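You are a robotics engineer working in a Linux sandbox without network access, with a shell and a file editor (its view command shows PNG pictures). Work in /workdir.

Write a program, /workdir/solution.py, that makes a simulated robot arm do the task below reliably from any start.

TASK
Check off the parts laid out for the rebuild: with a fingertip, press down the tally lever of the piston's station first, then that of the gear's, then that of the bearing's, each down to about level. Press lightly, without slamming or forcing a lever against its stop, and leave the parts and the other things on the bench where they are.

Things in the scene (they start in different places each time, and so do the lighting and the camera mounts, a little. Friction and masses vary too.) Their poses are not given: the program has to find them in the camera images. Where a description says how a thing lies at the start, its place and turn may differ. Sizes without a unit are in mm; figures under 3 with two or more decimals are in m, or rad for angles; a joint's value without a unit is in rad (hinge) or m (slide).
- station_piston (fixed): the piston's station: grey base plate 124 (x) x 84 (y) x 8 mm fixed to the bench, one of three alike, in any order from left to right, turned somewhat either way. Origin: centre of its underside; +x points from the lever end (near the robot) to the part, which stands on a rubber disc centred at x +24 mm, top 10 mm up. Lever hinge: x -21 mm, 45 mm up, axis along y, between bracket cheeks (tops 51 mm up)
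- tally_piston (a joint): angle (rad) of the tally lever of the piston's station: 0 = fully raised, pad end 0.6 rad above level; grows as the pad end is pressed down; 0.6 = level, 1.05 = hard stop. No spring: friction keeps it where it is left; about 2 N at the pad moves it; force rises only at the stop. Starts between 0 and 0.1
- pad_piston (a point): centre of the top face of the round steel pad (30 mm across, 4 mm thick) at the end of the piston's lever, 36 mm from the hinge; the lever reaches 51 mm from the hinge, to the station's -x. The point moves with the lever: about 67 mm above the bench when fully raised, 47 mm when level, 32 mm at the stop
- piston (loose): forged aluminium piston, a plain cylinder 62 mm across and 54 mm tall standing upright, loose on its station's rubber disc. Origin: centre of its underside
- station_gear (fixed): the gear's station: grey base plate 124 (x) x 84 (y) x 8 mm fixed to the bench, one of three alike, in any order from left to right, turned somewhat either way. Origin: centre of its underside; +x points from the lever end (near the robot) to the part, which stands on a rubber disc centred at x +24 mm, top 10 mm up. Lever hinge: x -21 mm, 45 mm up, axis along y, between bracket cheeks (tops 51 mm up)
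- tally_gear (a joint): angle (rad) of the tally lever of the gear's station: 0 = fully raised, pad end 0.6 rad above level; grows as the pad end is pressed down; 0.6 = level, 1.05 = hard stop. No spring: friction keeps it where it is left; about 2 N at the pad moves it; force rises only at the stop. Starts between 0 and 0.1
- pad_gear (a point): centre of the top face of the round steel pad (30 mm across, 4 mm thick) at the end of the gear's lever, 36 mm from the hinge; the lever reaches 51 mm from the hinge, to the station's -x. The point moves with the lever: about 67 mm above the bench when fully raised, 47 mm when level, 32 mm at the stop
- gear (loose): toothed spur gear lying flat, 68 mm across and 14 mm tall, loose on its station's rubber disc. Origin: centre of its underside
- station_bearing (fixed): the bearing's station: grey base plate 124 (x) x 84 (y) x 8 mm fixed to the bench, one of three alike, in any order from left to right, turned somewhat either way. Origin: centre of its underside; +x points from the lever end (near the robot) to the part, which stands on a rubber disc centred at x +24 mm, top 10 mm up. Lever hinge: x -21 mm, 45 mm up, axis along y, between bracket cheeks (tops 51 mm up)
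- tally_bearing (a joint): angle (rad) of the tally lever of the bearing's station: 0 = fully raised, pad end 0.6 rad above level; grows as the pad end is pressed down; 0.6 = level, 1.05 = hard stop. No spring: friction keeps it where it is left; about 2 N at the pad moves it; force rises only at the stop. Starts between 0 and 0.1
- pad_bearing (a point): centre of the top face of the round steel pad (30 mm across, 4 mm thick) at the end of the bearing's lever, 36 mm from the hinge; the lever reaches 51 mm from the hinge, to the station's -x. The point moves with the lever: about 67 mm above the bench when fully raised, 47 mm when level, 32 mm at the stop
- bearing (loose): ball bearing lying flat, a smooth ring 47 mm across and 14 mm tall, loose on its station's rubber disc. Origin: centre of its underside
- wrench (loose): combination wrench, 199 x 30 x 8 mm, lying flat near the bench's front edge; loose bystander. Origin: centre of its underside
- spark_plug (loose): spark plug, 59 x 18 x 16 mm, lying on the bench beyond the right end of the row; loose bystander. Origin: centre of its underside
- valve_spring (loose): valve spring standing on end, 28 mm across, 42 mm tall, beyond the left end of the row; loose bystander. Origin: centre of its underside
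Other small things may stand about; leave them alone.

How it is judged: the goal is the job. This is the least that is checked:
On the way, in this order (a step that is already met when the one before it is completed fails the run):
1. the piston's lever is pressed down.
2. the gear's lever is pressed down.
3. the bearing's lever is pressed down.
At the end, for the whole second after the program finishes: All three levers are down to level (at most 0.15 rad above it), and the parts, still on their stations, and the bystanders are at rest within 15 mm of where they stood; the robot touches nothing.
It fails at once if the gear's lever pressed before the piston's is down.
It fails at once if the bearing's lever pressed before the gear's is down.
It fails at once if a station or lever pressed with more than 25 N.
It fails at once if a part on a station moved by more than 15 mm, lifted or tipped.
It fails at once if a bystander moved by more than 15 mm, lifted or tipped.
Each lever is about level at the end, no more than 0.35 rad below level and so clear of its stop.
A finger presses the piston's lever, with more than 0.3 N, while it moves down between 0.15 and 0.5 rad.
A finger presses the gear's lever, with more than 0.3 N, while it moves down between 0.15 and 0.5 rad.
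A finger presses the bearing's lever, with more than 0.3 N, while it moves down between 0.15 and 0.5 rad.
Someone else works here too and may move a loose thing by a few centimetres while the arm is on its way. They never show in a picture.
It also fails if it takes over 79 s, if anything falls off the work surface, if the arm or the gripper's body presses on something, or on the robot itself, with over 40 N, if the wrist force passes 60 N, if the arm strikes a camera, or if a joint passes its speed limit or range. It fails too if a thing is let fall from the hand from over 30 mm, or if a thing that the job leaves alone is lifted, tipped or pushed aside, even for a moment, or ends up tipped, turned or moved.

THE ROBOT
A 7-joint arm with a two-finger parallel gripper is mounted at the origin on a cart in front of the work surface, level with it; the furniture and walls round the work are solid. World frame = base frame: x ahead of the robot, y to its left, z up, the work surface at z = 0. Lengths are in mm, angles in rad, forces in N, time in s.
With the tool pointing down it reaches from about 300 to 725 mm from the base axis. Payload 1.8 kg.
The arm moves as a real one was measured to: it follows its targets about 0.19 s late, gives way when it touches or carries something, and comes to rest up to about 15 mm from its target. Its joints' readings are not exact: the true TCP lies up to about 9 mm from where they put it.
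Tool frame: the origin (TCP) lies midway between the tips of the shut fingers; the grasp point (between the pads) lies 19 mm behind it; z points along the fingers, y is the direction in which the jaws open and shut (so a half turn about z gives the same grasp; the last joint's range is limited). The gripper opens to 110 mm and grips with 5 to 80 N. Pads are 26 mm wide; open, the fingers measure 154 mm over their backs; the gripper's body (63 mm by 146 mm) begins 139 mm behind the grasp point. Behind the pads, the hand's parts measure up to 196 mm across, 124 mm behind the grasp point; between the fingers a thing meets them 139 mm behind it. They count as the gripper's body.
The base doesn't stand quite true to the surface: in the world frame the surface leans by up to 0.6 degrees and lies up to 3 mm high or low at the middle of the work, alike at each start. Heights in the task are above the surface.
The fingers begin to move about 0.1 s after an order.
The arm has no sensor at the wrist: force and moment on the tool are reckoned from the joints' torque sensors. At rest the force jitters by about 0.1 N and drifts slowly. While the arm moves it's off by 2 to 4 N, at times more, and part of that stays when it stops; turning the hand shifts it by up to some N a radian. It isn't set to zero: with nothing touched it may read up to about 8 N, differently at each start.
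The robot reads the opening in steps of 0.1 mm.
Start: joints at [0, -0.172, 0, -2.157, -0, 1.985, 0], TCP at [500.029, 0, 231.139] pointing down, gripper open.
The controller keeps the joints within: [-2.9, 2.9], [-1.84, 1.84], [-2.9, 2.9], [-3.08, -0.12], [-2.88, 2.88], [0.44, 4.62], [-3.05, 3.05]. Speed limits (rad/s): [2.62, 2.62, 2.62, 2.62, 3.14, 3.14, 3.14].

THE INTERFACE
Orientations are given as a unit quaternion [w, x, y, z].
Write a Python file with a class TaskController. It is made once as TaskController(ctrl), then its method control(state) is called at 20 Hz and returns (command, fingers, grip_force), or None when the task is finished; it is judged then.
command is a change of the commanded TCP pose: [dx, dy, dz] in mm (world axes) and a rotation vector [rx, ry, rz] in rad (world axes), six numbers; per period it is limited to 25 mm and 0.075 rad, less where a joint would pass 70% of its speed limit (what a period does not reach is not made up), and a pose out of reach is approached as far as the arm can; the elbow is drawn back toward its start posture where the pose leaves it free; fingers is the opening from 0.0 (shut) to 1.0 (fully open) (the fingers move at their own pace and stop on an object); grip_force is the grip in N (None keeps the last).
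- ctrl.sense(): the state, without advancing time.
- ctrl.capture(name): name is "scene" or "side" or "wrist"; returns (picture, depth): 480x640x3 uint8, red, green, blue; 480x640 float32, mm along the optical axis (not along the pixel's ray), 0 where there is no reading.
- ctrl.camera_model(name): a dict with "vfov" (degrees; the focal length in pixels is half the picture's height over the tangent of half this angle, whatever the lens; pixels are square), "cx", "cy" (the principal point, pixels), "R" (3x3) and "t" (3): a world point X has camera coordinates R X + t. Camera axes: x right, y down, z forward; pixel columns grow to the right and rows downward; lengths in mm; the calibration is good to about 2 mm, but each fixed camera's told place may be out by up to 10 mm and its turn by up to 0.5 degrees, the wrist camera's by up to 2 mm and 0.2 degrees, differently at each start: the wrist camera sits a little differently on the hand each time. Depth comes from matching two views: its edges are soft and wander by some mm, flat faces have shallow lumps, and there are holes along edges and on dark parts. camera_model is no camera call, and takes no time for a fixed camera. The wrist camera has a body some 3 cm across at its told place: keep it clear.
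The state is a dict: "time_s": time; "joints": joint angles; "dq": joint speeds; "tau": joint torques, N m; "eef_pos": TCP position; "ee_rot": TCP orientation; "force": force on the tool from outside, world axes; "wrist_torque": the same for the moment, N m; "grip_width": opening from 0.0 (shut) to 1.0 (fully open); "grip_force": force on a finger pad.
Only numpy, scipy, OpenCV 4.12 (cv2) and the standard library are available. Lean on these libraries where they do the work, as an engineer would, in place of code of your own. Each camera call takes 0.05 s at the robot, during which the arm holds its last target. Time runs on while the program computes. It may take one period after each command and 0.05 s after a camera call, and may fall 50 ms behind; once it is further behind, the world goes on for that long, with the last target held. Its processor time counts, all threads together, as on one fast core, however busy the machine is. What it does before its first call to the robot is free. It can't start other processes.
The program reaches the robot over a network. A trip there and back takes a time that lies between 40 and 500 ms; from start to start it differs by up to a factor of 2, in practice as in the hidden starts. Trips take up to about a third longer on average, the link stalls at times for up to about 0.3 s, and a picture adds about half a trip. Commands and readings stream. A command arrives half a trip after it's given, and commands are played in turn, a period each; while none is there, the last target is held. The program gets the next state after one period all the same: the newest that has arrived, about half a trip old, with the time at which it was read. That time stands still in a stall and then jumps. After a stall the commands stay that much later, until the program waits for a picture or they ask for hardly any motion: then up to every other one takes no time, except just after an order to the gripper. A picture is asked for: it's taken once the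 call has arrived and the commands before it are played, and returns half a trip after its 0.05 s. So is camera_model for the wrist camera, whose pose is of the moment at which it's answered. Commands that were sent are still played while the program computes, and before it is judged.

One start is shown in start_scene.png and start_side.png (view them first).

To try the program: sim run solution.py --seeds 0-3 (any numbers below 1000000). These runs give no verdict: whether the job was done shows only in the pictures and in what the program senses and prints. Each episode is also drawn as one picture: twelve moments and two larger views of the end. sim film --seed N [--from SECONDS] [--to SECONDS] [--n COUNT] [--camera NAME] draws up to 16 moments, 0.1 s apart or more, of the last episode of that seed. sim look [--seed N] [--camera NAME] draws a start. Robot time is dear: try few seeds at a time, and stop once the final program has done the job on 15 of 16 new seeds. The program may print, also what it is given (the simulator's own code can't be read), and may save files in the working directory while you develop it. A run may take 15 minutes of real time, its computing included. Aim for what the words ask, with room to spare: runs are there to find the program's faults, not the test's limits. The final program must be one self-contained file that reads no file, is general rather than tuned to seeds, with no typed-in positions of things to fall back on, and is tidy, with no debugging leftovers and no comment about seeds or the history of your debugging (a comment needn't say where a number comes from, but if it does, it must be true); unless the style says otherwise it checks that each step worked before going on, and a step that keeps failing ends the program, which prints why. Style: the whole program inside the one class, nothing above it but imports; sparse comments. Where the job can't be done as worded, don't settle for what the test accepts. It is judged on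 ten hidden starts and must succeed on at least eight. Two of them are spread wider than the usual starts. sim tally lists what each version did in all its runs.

View /workdir/start_scene.png

View /workdir/start_side.png

```bash
cd /workdir; ls -la; sim --help; sim run --help; sim look --help; sim film --help; python3 -c "import numpy, scipy, cv2; print(numpy.__version__, scipy.__version__, cv2.__version__)"; python3 -c "import matplotlib; print('mpl')"; nproc
```

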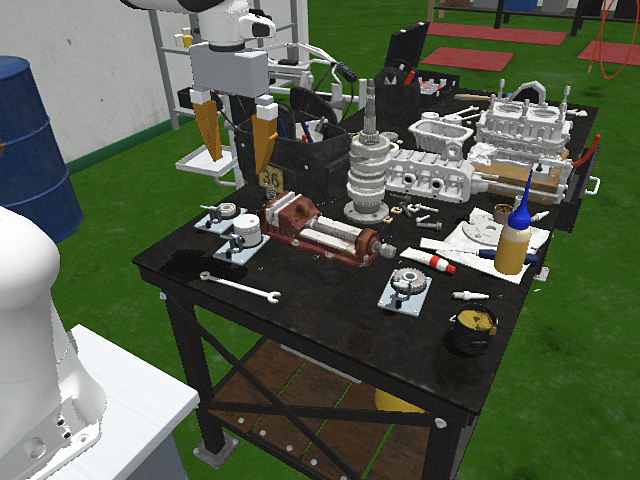

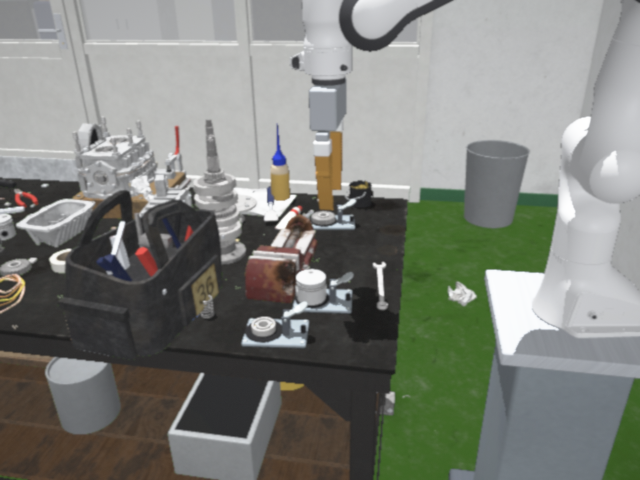

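```text
total 904
drwxr-xr-x  3 agent agent   4096 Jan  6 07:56 .
drwxr-xr-x 23 root  root    4096 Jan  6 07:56 ..
drwxr-xr-x  2 agent agent   4096 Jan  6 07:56 pics
-rw-r--r--  1 agent agent 573665 Jan  1  1970 start_scene.png
-rw-r--r--  1 agent agent 334521 Jan  1  1970 start_side.png
usage: sim [-h] {run,look,film,tally} ...

positional arguments:
  {run,look,film,tally}

options:
  -h, --help            show this help message and exit
usage: sim run [-h] [--seeds SEEDS] [--film] program

positional arguments:
  program

options:
  -h, --help     show this help message and exit
  --seeds SEEDS
  --film
usage: sim look [-h] [--seed SEED] [--camera CAMERA]

options:
  -h, --help       show this help message and exit
  --seed SEED
  --camera CAMERA
usage: sim film [-h] [--seed SEED] [--from START] [--to STOP] [--n N]
                [--camera CAMERA]

options:
  -h, --help       show this help message and exit
  --seed SEED
  --from START
  --to STOP
  --n N
  --camera CAMERA
2.3.5 1.16.1 4.12.0
4
Traceback (most recent call last):
  File "<string>", line 1, in <module>
    import matplotlib; print('mpl')
    ^^^^^^^^^^^^^^^^^
ModuleNotFoundError: No module named 'matplotlib'
```

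```bash
cd /workdir; sim look --seed 1 --camera wrist; sim look --seed 1; sim look --seed 2; sim look --seed 3; ls pics; sim tally
```

```text
picture: /workdir/pics/look_1.png
picture: /workdir/pics/look_2.png
picture: /workdir/pics/look_3.png
picture: /workdir/pics/look_4.png
look_1.png
look_2.png
look_3.png
look_4.png
no runs yet
```

View /workdir/pics/look_1.png

View /workdir/pics/look_2.png

View /workdir/pics/look_3.png

View /workdir/pics/look_4.png

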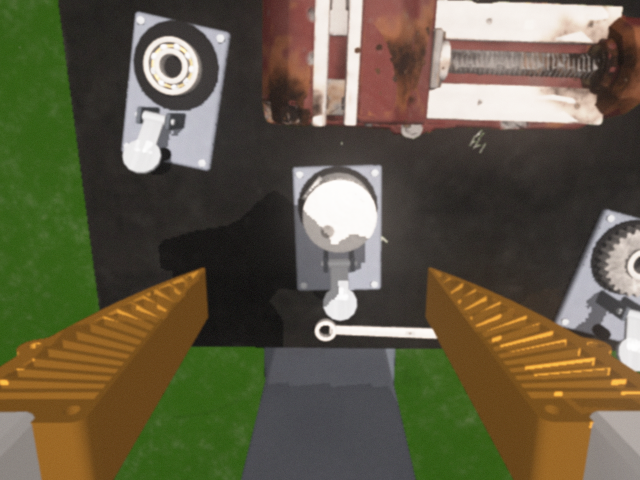

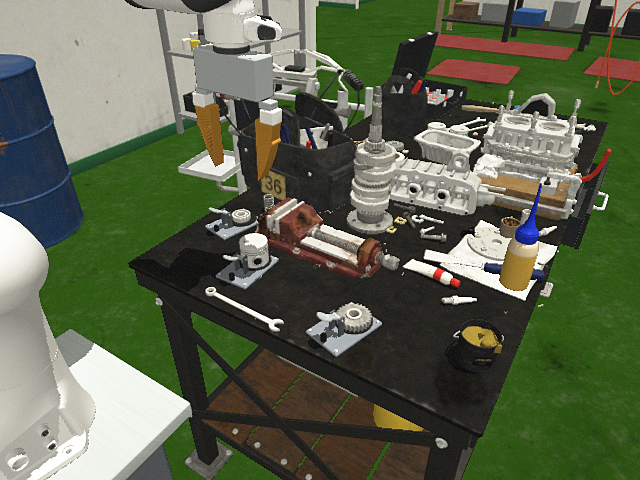

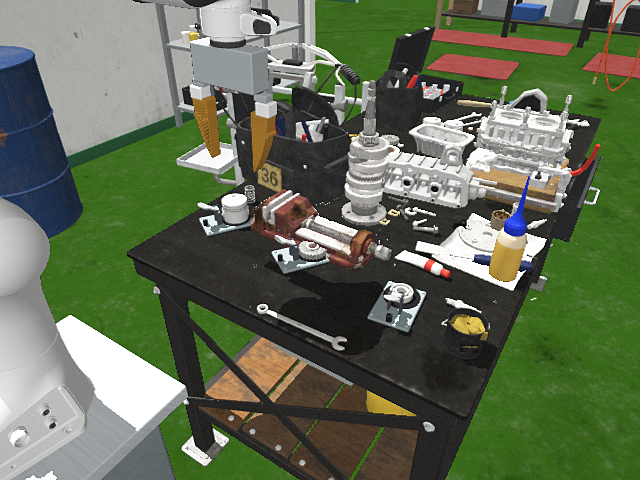

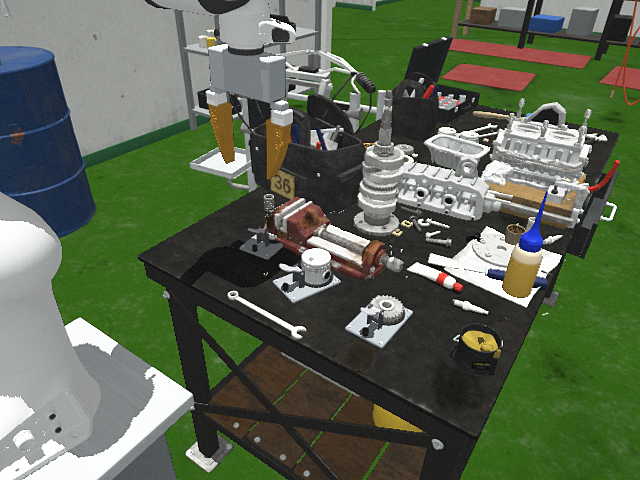

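```bash
mkdir -p /workdir/dev && cd /workdir && cat > dev/probe.py <<'E'
import numpy as np, pickle, time
from scipy.spatial.transform import Rotation as Rot
class TaskController:
    def __init__(s, ctrl):
        s.c=ctrl; s.g=s.run(); s.log=[]; s.shots=[]
    def control(s, st):
        s.st=st; s.log.append(st)
        return next(s.g,None)
    def shot(s,n):
        t0=s.c.sense()['time_s']
        im,d=s.c.capture(n); m=s.c.camera_model(n); st=s.c.sense()
        s.shots.append((n,im,d,m,st)); print(n,t0,st['time_s'],np.round(st['eef_pos'],1), np.round(-np.array(m['R']).T@m['t'],1))
    def run(s):
        print(s.st)
        for n in ('scene','side','wrist'): s.shot(n); print(s.shots[-1][3])
        p=np.array(s.st['eef_pos'],float)
        for tgt in ([500,0,330],[480,200,300],[480,-200,300],[470,0,130]):
            d=np.array(tgt)-p; n=int(np.linalg.norm(d)/8)+8
            u=np.diff((1-np.cos(np.linspace(0,np.pi,n+1)))/2)
            for k in u: yield (np.r_[d*k,0,0,0],0.0,20)
            p=np.array(tgt,float)
            for k in range(20): yield (np.zeros(6),0.0,20)
            s.shot('wrist'); print(s.st['force'], s.st['ee_rot'])
        pickle.dump((s.shots,s.log),open('/workdir/dev/probe_%d.pkl'%(time.time()*10%1e6),'wb'))
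E
sim run dev/probe.py --seeds 1-3; ls dev
```

```text
seed 1: ran (17.72 s)
  peaks (forces smoothed over 0.04 s; joint_speed as a share of its limit): {'wrist_N': 0.89, 'joint_speed': 0.15}
  printed:
    {'time_s': 0.0, 'joints': array([ 2.19017418e-06, -1.71729233e-01,  2.29206839e-06, -2.15557894e+00,
            3.30968565e-06,  1.98531768e+00, -5.19876160e-06]), 'dq': array([-0.00224724, -0.0001151 ,  0.00281333,  0.00232411,  0.001555  ,
            0.00192655,  0.00108112]), 'tau': array([  1.99338113, -27.6768778 ,   1.8982267 ,  25.49498791,
             0.93352829,   2.74553507,  -0.27587175]), 'eef_pos': array([5.00619112e+02, 3.12517347e-03, 2.31700673e+02]), 'ee_rot': array([-1.31906472e-06,  9.99999731e-01,  4.15840812e-06,  7.33986788e-04]), 'force': array([-0.07972894, -3.46727708, -1.05760677]), 'wrist_torque': array([-0.06578081,  0.07912292, -0.27577521]), 'grip_force': 0.0, 'grip_width': 0.9995294117647058}
    scene 0.0 0.3083 [500.6   0.  231.7] [-157.5 -611.7  638.4]
    {'vfov': 53.176145224393984, 'cx': 320.34075027242517, 'cy': 240.68226107588134, 'R': array([[ 0.54091897, -0.84107185, -0.00219272],
           [-0.46124885, -0.29446115, -0.83698395],
           [ 0.70331797,  0.45375188, -0.54722305]]), 't': array([-427.94262725,  281.57145252,  737.67660271])}
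    side 0.3083 0.7833 [500.6  -0.  231.7] [ 345.8 1027.3  661.8]
    {'vfov': 47.83562428659039, 'cx': 319.06339288827843, 'cy': 238.66789438278755, 'R': array([[-0.9873999 , -0.15780023, -0.01185408],
           [-0.05965767,  0.4405824 , -0.8957277 ],
           [ 0.14656874, -0.88373426, -0.44444501]]), 't': array([ 511.3686372 ,  160.78650331, 1151.27945856])}
    wrist 0.7833 1.5667 [500.6   0.  231.7] [ 5.828e+02 -5.000e-01  4.545e+02]
    {'vfov': 54.34479877126806, 'cx': 320.81814661254356, 'cy': 240.37679303333314, 'R': array([[-1.53334912e-04, -9.99999901e-01, -4.16630190e-04],
           [-9.69815033e-01,  4.71146712e-05,  2.43841752e-01],
           [-2.43841709e-01,  4.41443675e-04, -9.69814944e-01]]), 't': array([-2.22402757e-01,  4.54380561e+02,  5.82892047e+02])}
    wrist 3.5667 4.3667 [506.5   0.  328.2] [ 5.849e+02 -5.000e-01  5.524e+02]
    [ 0.24203244 -2.04108469 -1.18150591] [-3.38940041e-06  9.99957789e-01 -1.12629095e-05  9.18809214e-03]
    wrist 7.0 7.8333 [475.6 193.9 299.4] [559.5 196.8 521.5]
    [ 1.83806871 -2.27197777 -0.83364023] [ 0.00687332  0.99995278  0.00640083 -0.00249587]
    wrist 11.7333 12.5 [ 474.9 -199.3  299.4] [ 559.4 -198.8  521.4]
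    [ 0.88512949 -3.18622731 -2.05081303] [ 0.00185501  0.99997961 -0.00503042 -0.00346857]
    wrist 15.4833 16.275 [469.   -4.3 132.7] [554.3  -1.2 354.3]
    [ 0.10486472 -3.66194163 -0.39848453] [ 0.00586341  0.99993005  0.00805151 -0.00637838]
seed 2: ran (16.84 s)
  peaks (forces smoothed over 0.04 s; joint_speed as a share of its limit): {'wrist_N': 0.94, 'joint_speed': 0.15}
  printed:
    {'time_s': 0.0, 'joints': array([ 1.88846374e-05, -1.71728808e-01,  1.02691988e-05, -2.15556775e+00,
           -1.01845191e-05,  1.98532763e+00,  3.06711917e-06]), 'dq': array([ 0.00150695,  0.00089894,  0.00159235, -0.00172742,  0.00124125,
            0.00062974,  0.00029549]), 'tau': array([ 1.81295779e-01, -2.88831724e+01,  9.31718291e-02,  2.66440791e+01,
            5.04403025e-01,  2.86839949e+00, -1.62421967e-02]), 'eef_pos': array([5.00627308e+02, 1.14559668e-02, 2.31706637e+02]), 'ee_rot': array([5.52799223e-06, 9.99999723e-01, 1.50159757e-05, 7.44344509e-04]), 'force': array([-0.1715327 , -0.38165638, -3.72124404]), 'wrist_torque': array([ 0.30246011, -0.02910655, -0.01275653]), 'grip_force': 0.0, 'grip_width': 0.9995294117647058}
    scene 0.0 0.2667 [500.6  -0.  231.7] [-181.3 -628.4  644. ]
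    {'vfov': 53.176145224393984, 'cx': 320.34075027242517, 'cy': 240.68226107588134, 'R': array([[ 0.54182886, -0.84048614,  0.00212933],
           [-0.4659965 , -0.30251636, -0.83146324],
           [ 0.69947748,  0.44951852, -0.55557569]]), 't': array([-431.25231644,  260.8924878 ,  767.1262325 ])}
    side 0.2667 0.6417 [500.6  -0.  231.7] [ 352.  1024.7  657.6]
    {'vfov': 47.83562428659039, 'cx': 319.06339288827843, 'cy': 238.66789438278755, 'R': array([[-0.98403743, -0.17514777, -0.0315213 ],
           [-0.04974047,  0.44075572, -0.89624789],
           [ 0.17086902, -0.88037359, -0.44243206]]), 't': array([ 546.56957889,  155.23547051, 1132.91022169])}
    wrist 0.6417 1.2667 [500.6   0.  231.7] [ 5.828e+02 -5.000e-01  4.545e+02]
    {'vfov': 54.34479877126806, 'cx': 320.81814661254356, 'cy': 240.37679303333314, 'R': array([[-1.53598768e-04, -9.99999901e-01, -4.16575199e-04],
           [-9.69815102e-01,  4.73840976e-05,  2.43841478e-01],
           [-2.43841434e-01,  4.41454669e-04, -9.69815013e-01]]), 't': array([-2.23254774e-01,  4.54380759e+02,  5.82892327e+02])}
    wrist 3.2667 3.9083 [506.5  -0.  328.1] [ 5.849e+02 -5.000e-01  5.522e+02]
    [ 0.46141443 -1.69390827 -3.94319697] [-5.35504264e-06  9.99958076e-01  3.47666700e-06  9.15678843e-03]
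    wrist 6.55 7.175 [475.6 193.9 299.4] [559.5 196.8 521.5]
    [ 0.03129437 -1.73318794 -3.8541049 ] [ 0.00660234  0.99995446  0.00638813 -0.00258273]
    wrist 11.0833 11.7833 [ 474.9 -199.3  299.4] [ 559.4 -198.8  521.3]
    [ 0.37690237 -1.76428763 -4.31559917] [ 0.00175837  0.99997993 -0.00499368 -0.00348056]
    wrist 14.7833 15.425 [469.   -4.3 132.6] [554.2  -1.2 354.2]
    [ 0.94141664 -0.83742383 -3.82674671] [ 0.00577131  0.99993074  0.00802541 -0.00638757]
seed 3: ran (17.77 s)
  peaks (forces smoothed over 0.04 s; joint_speed as a share of its limit): {'wrist_N': 0.88, 'joint_speed': 0.15}
  printed:
    {'time_s': 0.0, 'joints': array([ 6.85517381e-06, -1.71731040e-01, -2.11887894e-06, -2.15556916e+00,
            2.00028551e-05,  1.98531115e+00,  6.97814907e-06]), 'dq': array([ 1.80308063e-04,  1.40053768e-03, -4.32294847e-04, -1.13567118e-03,
            9.93494874e-06, -1.54901617e-03, -3.59430416e-05]), 'tau': array([ -0.43033593, -26.31371678,  -0.5851101 ,  23.67363912,
             0.69656941,   2.09518699,   0.04406007]), 'eef_pos': array([5.00621193e+02, 8.09140917e-03, 2.31705628e+02]), 'ee_rot': array([-9.34276024e-06,  9.99999729e-01, -5.12676661e-06,  7.36512533e-04]), 'force': array([1.49832145, 0.75231998, 1.62113933]), 'wrist_torque': array([ 0.03463922, -0.16391638,  0.03627817]), 'grip_force': 0.0, 'grip_width': 0.9995294117647058}
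    scene 0.0 0.325 [500.6   0.  231.7] [-170.5 -615.8  648.7]
    {'vfov': 53.176145224393984, 'cx': 320.34075027242517, 'cy': 240.68226107588134, 'R': array([[ 0.57097674, -0.82051599,  0.02718585],
           [-0.43898962, -0.33312964, -0.83445357],
           [ 0.6937389 ,  0.46451928, -0.55040728]]), 't': array([-425.5432748 ,  261.28353762,  761.37748693])}
    side 0.325 0.8083 [500.6   0.  231.7] [ 327.6 1024.   654.8]
    {'vfov': 47.83562428659039, 'cx': 319.06339288827843, 'cy': 238.66789438278755, 'R': array([[-0.97856349, -0.20512509,  0.01836303],
           [-0.10694667,  0.4299408 , -0.8965006 ],
           [ 0.17599975, -0.87924661, -0.44266181]]), 't': array([ 518.65332718,  181.8351538 , 1132.57690083])}
    wrist 0.8083 1.5667 [500.6  -0.  231.7] [ 5.828e+02 -5.000e-01  4.545e+02]
    {'vfov': 54.34479877126806, 'cx': 320.81814661254356, 'cy': 240.37679303333314, 'R': array([[-1.53483852e-04, -9.99999901e-01, -4.16582292e-04],
           [-9.69815112e-01,  4.72709386e-05,  2.43841439e-01],
           [-2.43841395e-01,  4.41433526e-04, -9.69815023e-01]]), 't': array([-2.20573786e-01,  4.54380261e+02,  5.82891701e+02])}
    wrist 3.5583 4.3667 [506.5  -0.  328.2] [ 5.849e+02 -5.000e-01  5.523e+02]
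    [ 1.79727301 -0.52761954 -1.01511368] [-2.56879573e-06  9.99957667e-01  7.38261171e-06  9.20135549e-03]
    wrist 7.025 7.8333 [475.6 193.9 299.4] [559.5 196.8 521.5]
    [0.32699092 0.07243846 1.25150058] [ 0.00684953  0.99995292  0.00640512 -0.00249252]
    wrist 11.725 12.55 [ 474.9 -199.3  299.4] [ 559.4 -198.8  521.3]
    [ 0.15430244  0.51282074 -1.05135608] [ 0.00162883  0.99998017 -0.00504064 -0.00340659]
    wrist 15.55 16.325 [469.   -4.3 132.7] [554.2  -1.2 354.2]
    [ 0.74692471 -1.37670685 -0.13290191] [ 0.00586783  0.99992994  0.00806364 -0.00637682]
seed 1 drawn, picture: /workdir/pics/film_3_1.png
seed 2 drawn, picture: /workdir/pics/film_3_2.png
seed 3 drawn, picture: /workdir/pics/film_3_3.png
3 run
probe.py
probe_223197.pkl
probe_223198.pkl
probe_223200.pkl
```

```bash
cd /workdir && cat > dev/v.py <<'E'
import pickle,glob,cv2,numpy as np
for i,f in enumerate(sorted(glob.glob('dev/probe_*.pkl'))):
    sh,log=pickle.load(open(f,'rb'))
    rows=[]
    for n,im,d,m,st in sh[3:]:
        fo=240/np.tan(np.radians(m['vfov']/2)); v,u=np.mgrid[:480,:640]
        P=(np.dstack([(u-m['cx'])/fo*d,(v-m['cy'])/fo*d,d])-m['t'])@m['R']
        z=cv2.applyColorMap(np.clip((P[...,2]+10)*255/90,0,255).astype('u1'),cv2.COLORMAP_TURBO); z[d==0]=0
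        rows.append(np.hstack([im[...,::-1],z]))
    cv2.imwrite('dev/v%d.png'%i,np.vstack(rows))
E
python3 dev/v.py
```

View /workdir/dev/v0.png

View /workdir/dev/v2.png

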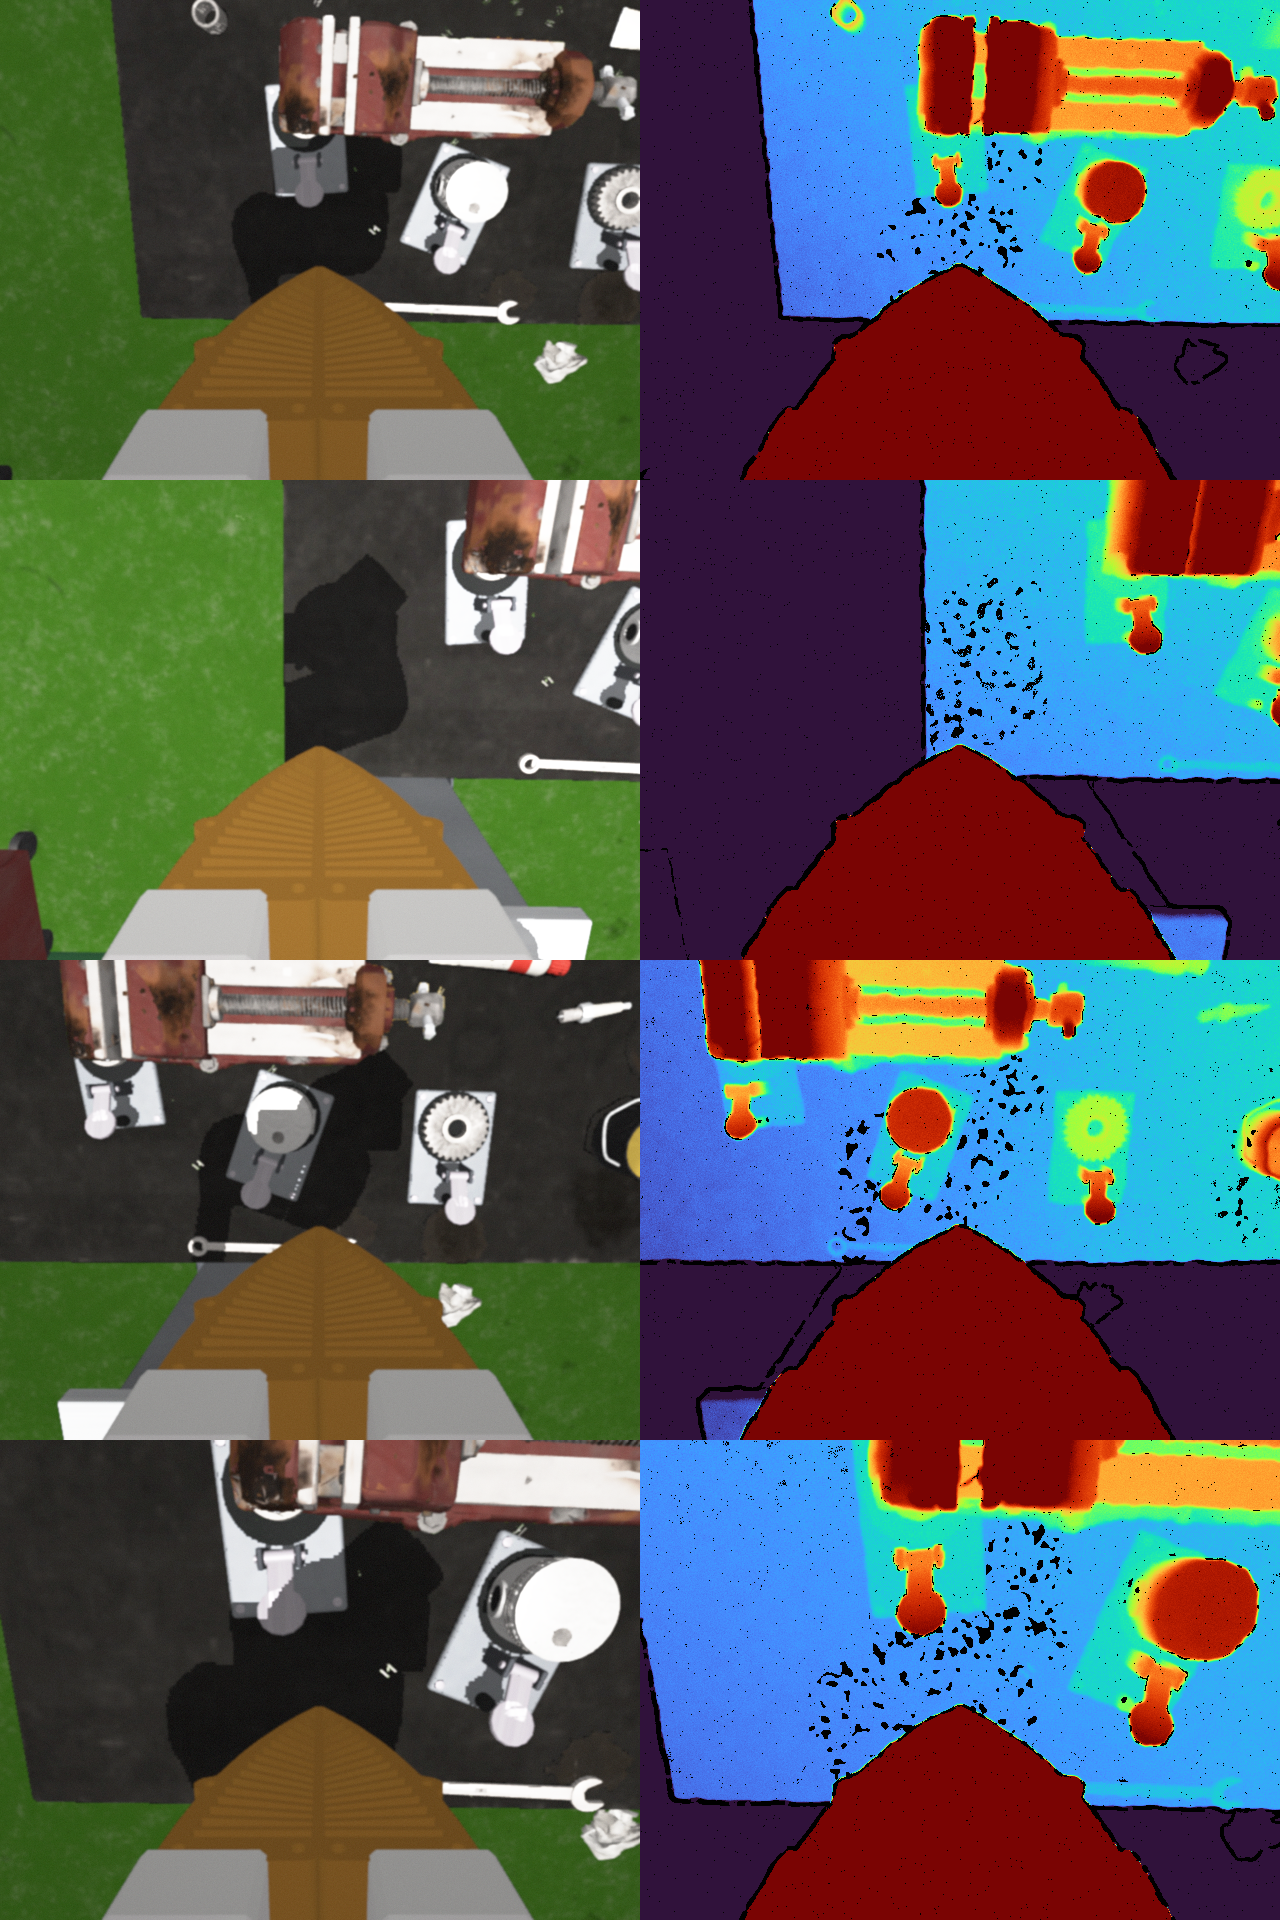

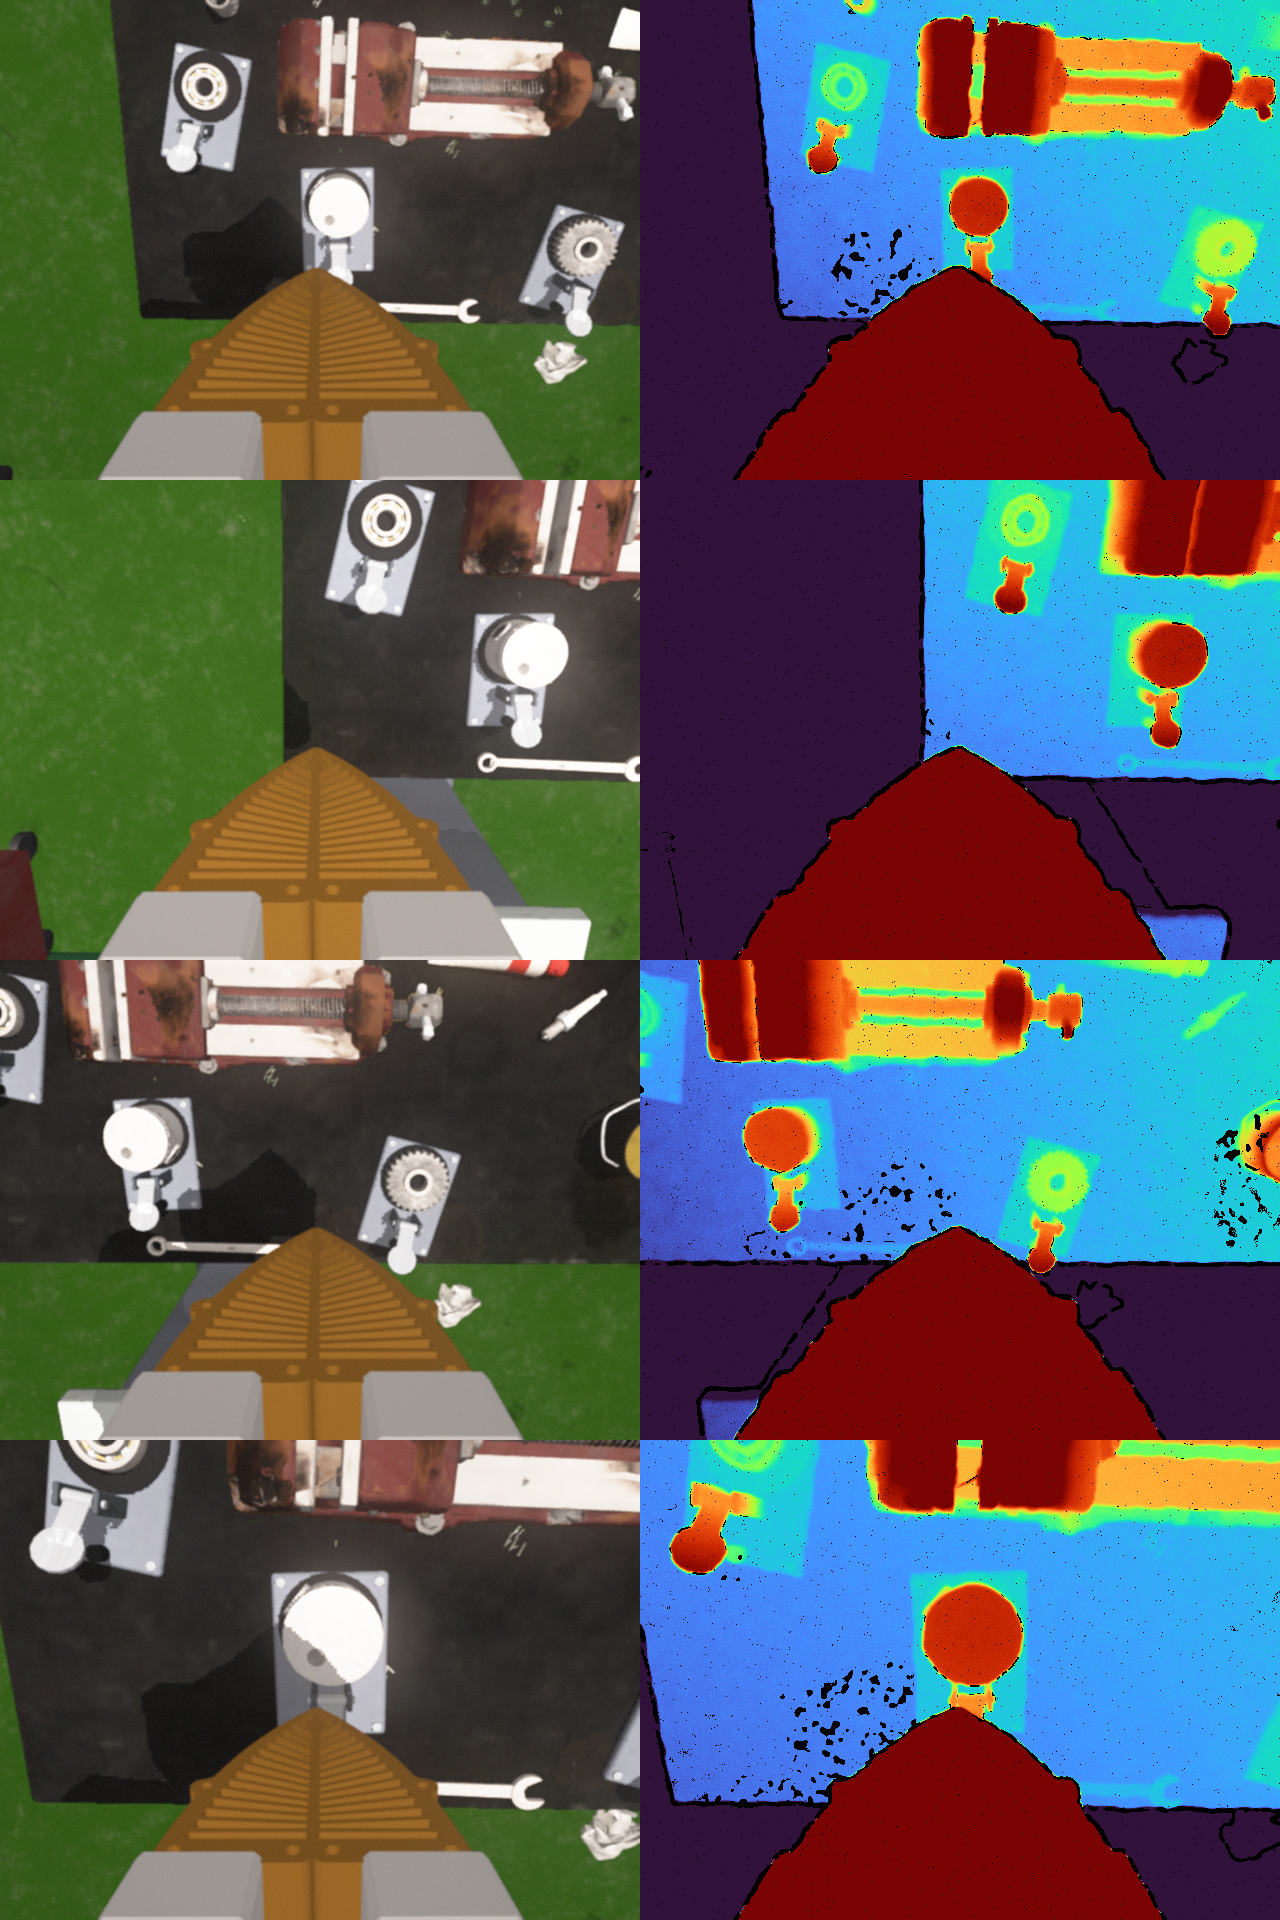

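```bash
cd /workdir && cat > dev/a.py <<'E'
import pickle,glob,cv2,numpy as np
from scipy.spatial.transform import Rotation as Rot
np.set_printoptions(precision=3,suppress=True,linewidth=160)
for i,f in enumerate(sorted(glob.glob('dev/probe_*.pkl'))):
    sh,log=pickle.load(open(f,'rb'))
    rows=[]
    for n,im,d,m,st in sh:
        fo=240/np.tan(np.radians(m['vfov']/2)); v,u=np.mgrid[:480,:640]
        C=np.dstack([(u-m['cx'])/fo*d,(v-m['cy'])/fo*d,d])
        P=(C-m['t'])@m['R']
        k=(d>0)&(abs(P[...,2])<40)&(P[...,0]>360)&(P[...,0]<750)&(abs(P[...,1]+100)<400)&(im.max(2)<80)
        Q=P[k]; A=np.c_[Q[:,0]-500,Q[:,1],np.ones(len(Q))]; w=np.ones(len(Q),bool)
        for t in (15,8,5,3,3):
            c=np.linalg.lstsq(A[w],Q[w,2],rcond=None)[0]; r=Q[:,2]-A@c; w=abs(r)<t
        cam=-m['R'].T@m['t']
        print(i,n,cam.round(),'slope deg',np.degrees(c[:2]),'z',c[2].round(1),'z under cam',(c@[cam[0]-600,cam[1],1]).round(1),'rms',r[w].std().round(2),w.mean().round(2))
        if n=='wrist':
            Rt=Rot.from_quat(st['ee_rot'],scalar_first=True).as_matrix()
            T=(P-st['eef_pos'])@Rt
            if st['grip_width']<.1:
                k=(d>0)&(np.linalg.norm(T,axis=2)<40)&(im[...,0]>1.3*im[...,2].astype(float))
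                Q=T[k]; tc=m['R']@st['eef_pos']+m['t']
                top=v[k].min()
                print('    tcp pix',tc[:2]/tc[2]*fo+[m['cx'],m['cy']],tc[2],'top',top,u[k&(v<top+3)].mean(), 'tip pts',T[k&(v<top+4)].mean(0))
            rr=np.zeros((480,640));rr=P[...,2]-(c[0]*(P[...,0]-500)+c[1]*P[...,1]+c[2])
            z=cv2.applyColorMap(np.clip((rr+5)*255/10,0,255).astype('u1'),cv2.COLORMAP_TURBO); rows.append(z)
    if i==0:
        cv2.imwrite('dev/r.png',np.vstack([np.hstack(rows[:2]),np.hstack(rows[3:5])]))
        n,im,d,m,st=sh[-1]
        fo=240/np.tan(np.radians(m['vfov']/2)); v,u=np.mgrid[:480,:640]
        C=np.dstack([(u-m['cx'])/fo*d,(v-m['cy'])/fo*d,d]);P=(C-m['t'])@m['R']
        T=(P-st['eef_pos'])@Rt
        for r in list(range(262,290,2))+list(range(290,420,10)):
            k=(d[r]>0)&(d[r]<260); print(r,T[r,319],T[r,k,1].min() if k.any() else None,T[r,k,1].max() if k.any() else None, im[r,319])
E
python3 dev/a.py
```

View /workdir/dev/r.png

View /workdir/pics/film_3_3.png

```text
0 scene [-171. -616.  649.] slope deg [ 0.581 -0.191] z -1.3 z under cam -7.1 rms 1.41 0.82
0 side [ 328. 1024.  655.] slope deg [ 0.469 -0.427] z 9.2 z under cam -0.7 rms 1.45 0.69
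0 wrist [583.  -0. 455.] slope deg [ 1.014 -1.096] z 8.4 z under cam 8.1 rms 0.89 0.96
0 wrist [585.  -0. 552.] slope deg [ 1.    -1.182] z 8.6 z under cam 8.4 rms 1.01 0.95
    tcp pix [320.069 290.622] 236.11781653592203 top 267 319.5882352941176 tip pts [11.397 -0.169  0.379]
0 wrist [560. 197. 522.] slope deg [ 1.43  -0.771] z 11.6 z under cam 8.0 rms 0.97 0.96
    tcp pix [320.021 290.61 ] 236.1138217637194 top 267 320.12 tip pts [9.765 0.026 5.2  ]
0 wrist [ 559. -199.  521.] slope deg [ 0.455 -1.412] z 3.7 z under cam 8.2 rms 0.97 0.96
    tcp pix [320.056 290.614] 236.10976491365062 top 267 319.13793103448273 tip pts [10.704 -0.292  2.298]
0 wrist [554.  -1. 354.] slope deg [ 1.    -0.913] z 8.1 z under cam 7.3 rms 0.78 0.95
    tcp pix [320.024 290.615] 236.09495757868402 top 266 319.72727272727275 tip pts [12.031 -0.023 -0.128]
262 [-23.251  -1.072 126.589] None None [21 19 21]
264 [-16.676  -0.953  99.908] None None [24 20 15]
266 [  82.506    0.506 -222.659] -0.03920675113619225 0.4933068973949857 [74 53 26]
268 [13.488 -0.482 -4.826] -2.0104175381694063 2.46794982388764 [109  75  32]
270 [14.056 -0.46  -9.774] -3.4674933108780475 4.454531020993332 [110  76  33]
272 [ 14.441  -0.442 -14.026] -5.96123919695741 5.281974158910959 [104  72  27]
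274 [ 13.972  -0.436 -15.582] -10.022535316771775 8.874633268373007 [109  75  32]
276 [ 13.744  -0.427 -17.819] -11.330145234696158 9.1325191087644 [108  75  31]
278 [ 13.63   -0.417 -20.334] -12.732883034335297 13.818991597302665 [109  75  32]
280 [ 13.564  -0.406 -22.926] -14.751399527176082 15.302718923216815 [108  76  32]
282 [ 13.48   -0.396 -25.402] -19.656249726208042 16.150830829163013 [107  74  28]
284 [ 13.714  -0.382 -28.714] -18.118298000862662 17.255014995085105 [110  76  35]
286 [ 13.772  -0.37  -31.454] -18.405416740488565 19.09626860835571 [106  72  28]
288 [ 13.722  -0.36  -33.831] -19.328140160432064 21.509560434500564 [110  78  33]
290 [ 13.764  -0.349 -36.401] -20.612772528884356 23.10100758437896 [107  73  30]
300 [ 14.138  -0.297 -48.798] -24.028760448684555 28.135739128635937 [107  75  30]
310 [ 13.331  -0.264 -57.04 ] -36.06162796032225 32.829207083823505 [106  72  25]
320 [ 13.861  -0.219 -67.489] -38.30197076836479 41.72369227211286 [107  73  30]
330 [ 14.255  -0.181 -76.632] -40.96956327252089 35.653620136104955 [108  75  30]
340 [ 14.109  -0.151 -83.827] -48.79844739030498 58.94045845540814 [107  73  29]
350 [ 13.974  -0.124 -90.418] -40.694729321940926 48.5566870863607 [106  74  28]
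360 [ 14.079  -0.096 -96.897] -57.72803135212418 48.819774045973475 [106  72  27]
370 [  14.563   -0.068 -103.518] -44.432812885165546 40.70244223617526 [106  74  29]
380 [  14.103   -0.05  -108.032] -49.639020914561854 52.188671368927885 [106  71  27]
390 [  14.47    -0.026 -113.545] -44.35276619870448 39.524163281918085 [106  74  27]
400 [  13.933   -0.011 -117.265] -40.41612391973223 53.44781473121465 [106  73  29]
410 [  14.483    0.01  -122.34 ] -56.15094866951553 46.085093601315315 [108  74  31]
1 scene [-181. -628.  644.] slope deg [0.499 0.46 ] z 0.8 z under cam -11.0 rms 1.43 0.83
1 side [ 352. 1025.  658.] slope deg [0.994 0.358] z -8.9 z under cam -6.8 rms 1.53 0.69
1 wrist [583.  -1. 455.] slope deg [ 1.067 -1.263] z 5.8 z under cam 5.5 rms 0.89 0.96
1 wrist [585.  -1. 552.] slope deg [ 1.063 -1.346] z 5.8 z under cam 5.5 rms 1.02 0.96
    tcp pix [320.046 290.614] 236.10540196760797 top 271 320.6808510638298 tip pts [9.487 0.217 0.104]
1 wrist [560. 197. 522.] slope deg [ 1.484 -0.925] z 9.5 z under cam 5.3 rms 0.97 0.97
    tcp pix [320.024 290.618] 236.10291481718605 top 271 321.3414634146341 tip pts [10.214  0.407 -2.539]
1 wrist [ 559. -199.  521.] slope deg [ 0.52  -1.589] z 0.3 z under cam 5.5 rms 0.97 0.95
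    tcp pix [320.035 290.616] 236.10817722567788 top 271 321.86046511627904 tip pts [9.146 0.958 0.989]
1 wrist [554.  -1. 354.] slope deg [ 1.067 -1.077] z 5.9 z under cam 5.1 rms 0.78 0.96
    tcp pix [320.055 290.607] 236.10596054995 top 270 321.54545454545456 tip pts [9.31  0.739 1.507]
2 scene [-157. -612.  638.] slope deg [0.451 0.323] z 0.2 z under cam -9.2 rms 1.42 0.81
2 side [ 346. 1027.  662.] slope deg [0.303 0.013] z -0.5 z under cam -1.6 rms 1.47 0.68
2 wrist [583.  -1. 455.] slope deg [ 1.019 -1.137] z 7.5 z under cam 7.2 rms 0.9 0.93
2 wrist [585.  -1. 552.] slope deg [ 1.011 -1.226] z 7.6 z under cam 7.4 rms 1.01 0.95
    tcp pix [320.013 290.623] 236.112463560319 top 269 316.52272727272725 tip pts [ 9.745 -1.959  2.446]
2 wrist [560. 197. 522.] slope deg [ 1.428 -0.811] z 10.8 z under cam 7.0 rms 0.97 0.95
    tcp pix [320.046 290.601] 236.10415752775327 top 269 318.4642857142857 tip pts [ 9.437 -0.855  3.132]
2 wrist [ 559. -199.  521.] slope deg [ 0.463 -1.45 ] z 2.6 z under cam 7.3 rms 0.97 0.96
    tcp pix [320.022 290.616] 236.10137653826558 top 269 316.72972972972974 tip pts [ 8.722 -1.828  5.491]
2 wrist [554.  -1. 354.] slope deg [ 1.003 -0.941] z 7.3 z under cam 6.5 rms 0.78 0.96
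    tcp pix [320.028 290.624] 236.10658420500613 top 268 317.7741935483871 tip pts [ 7.844 -1.409  9.737]
```

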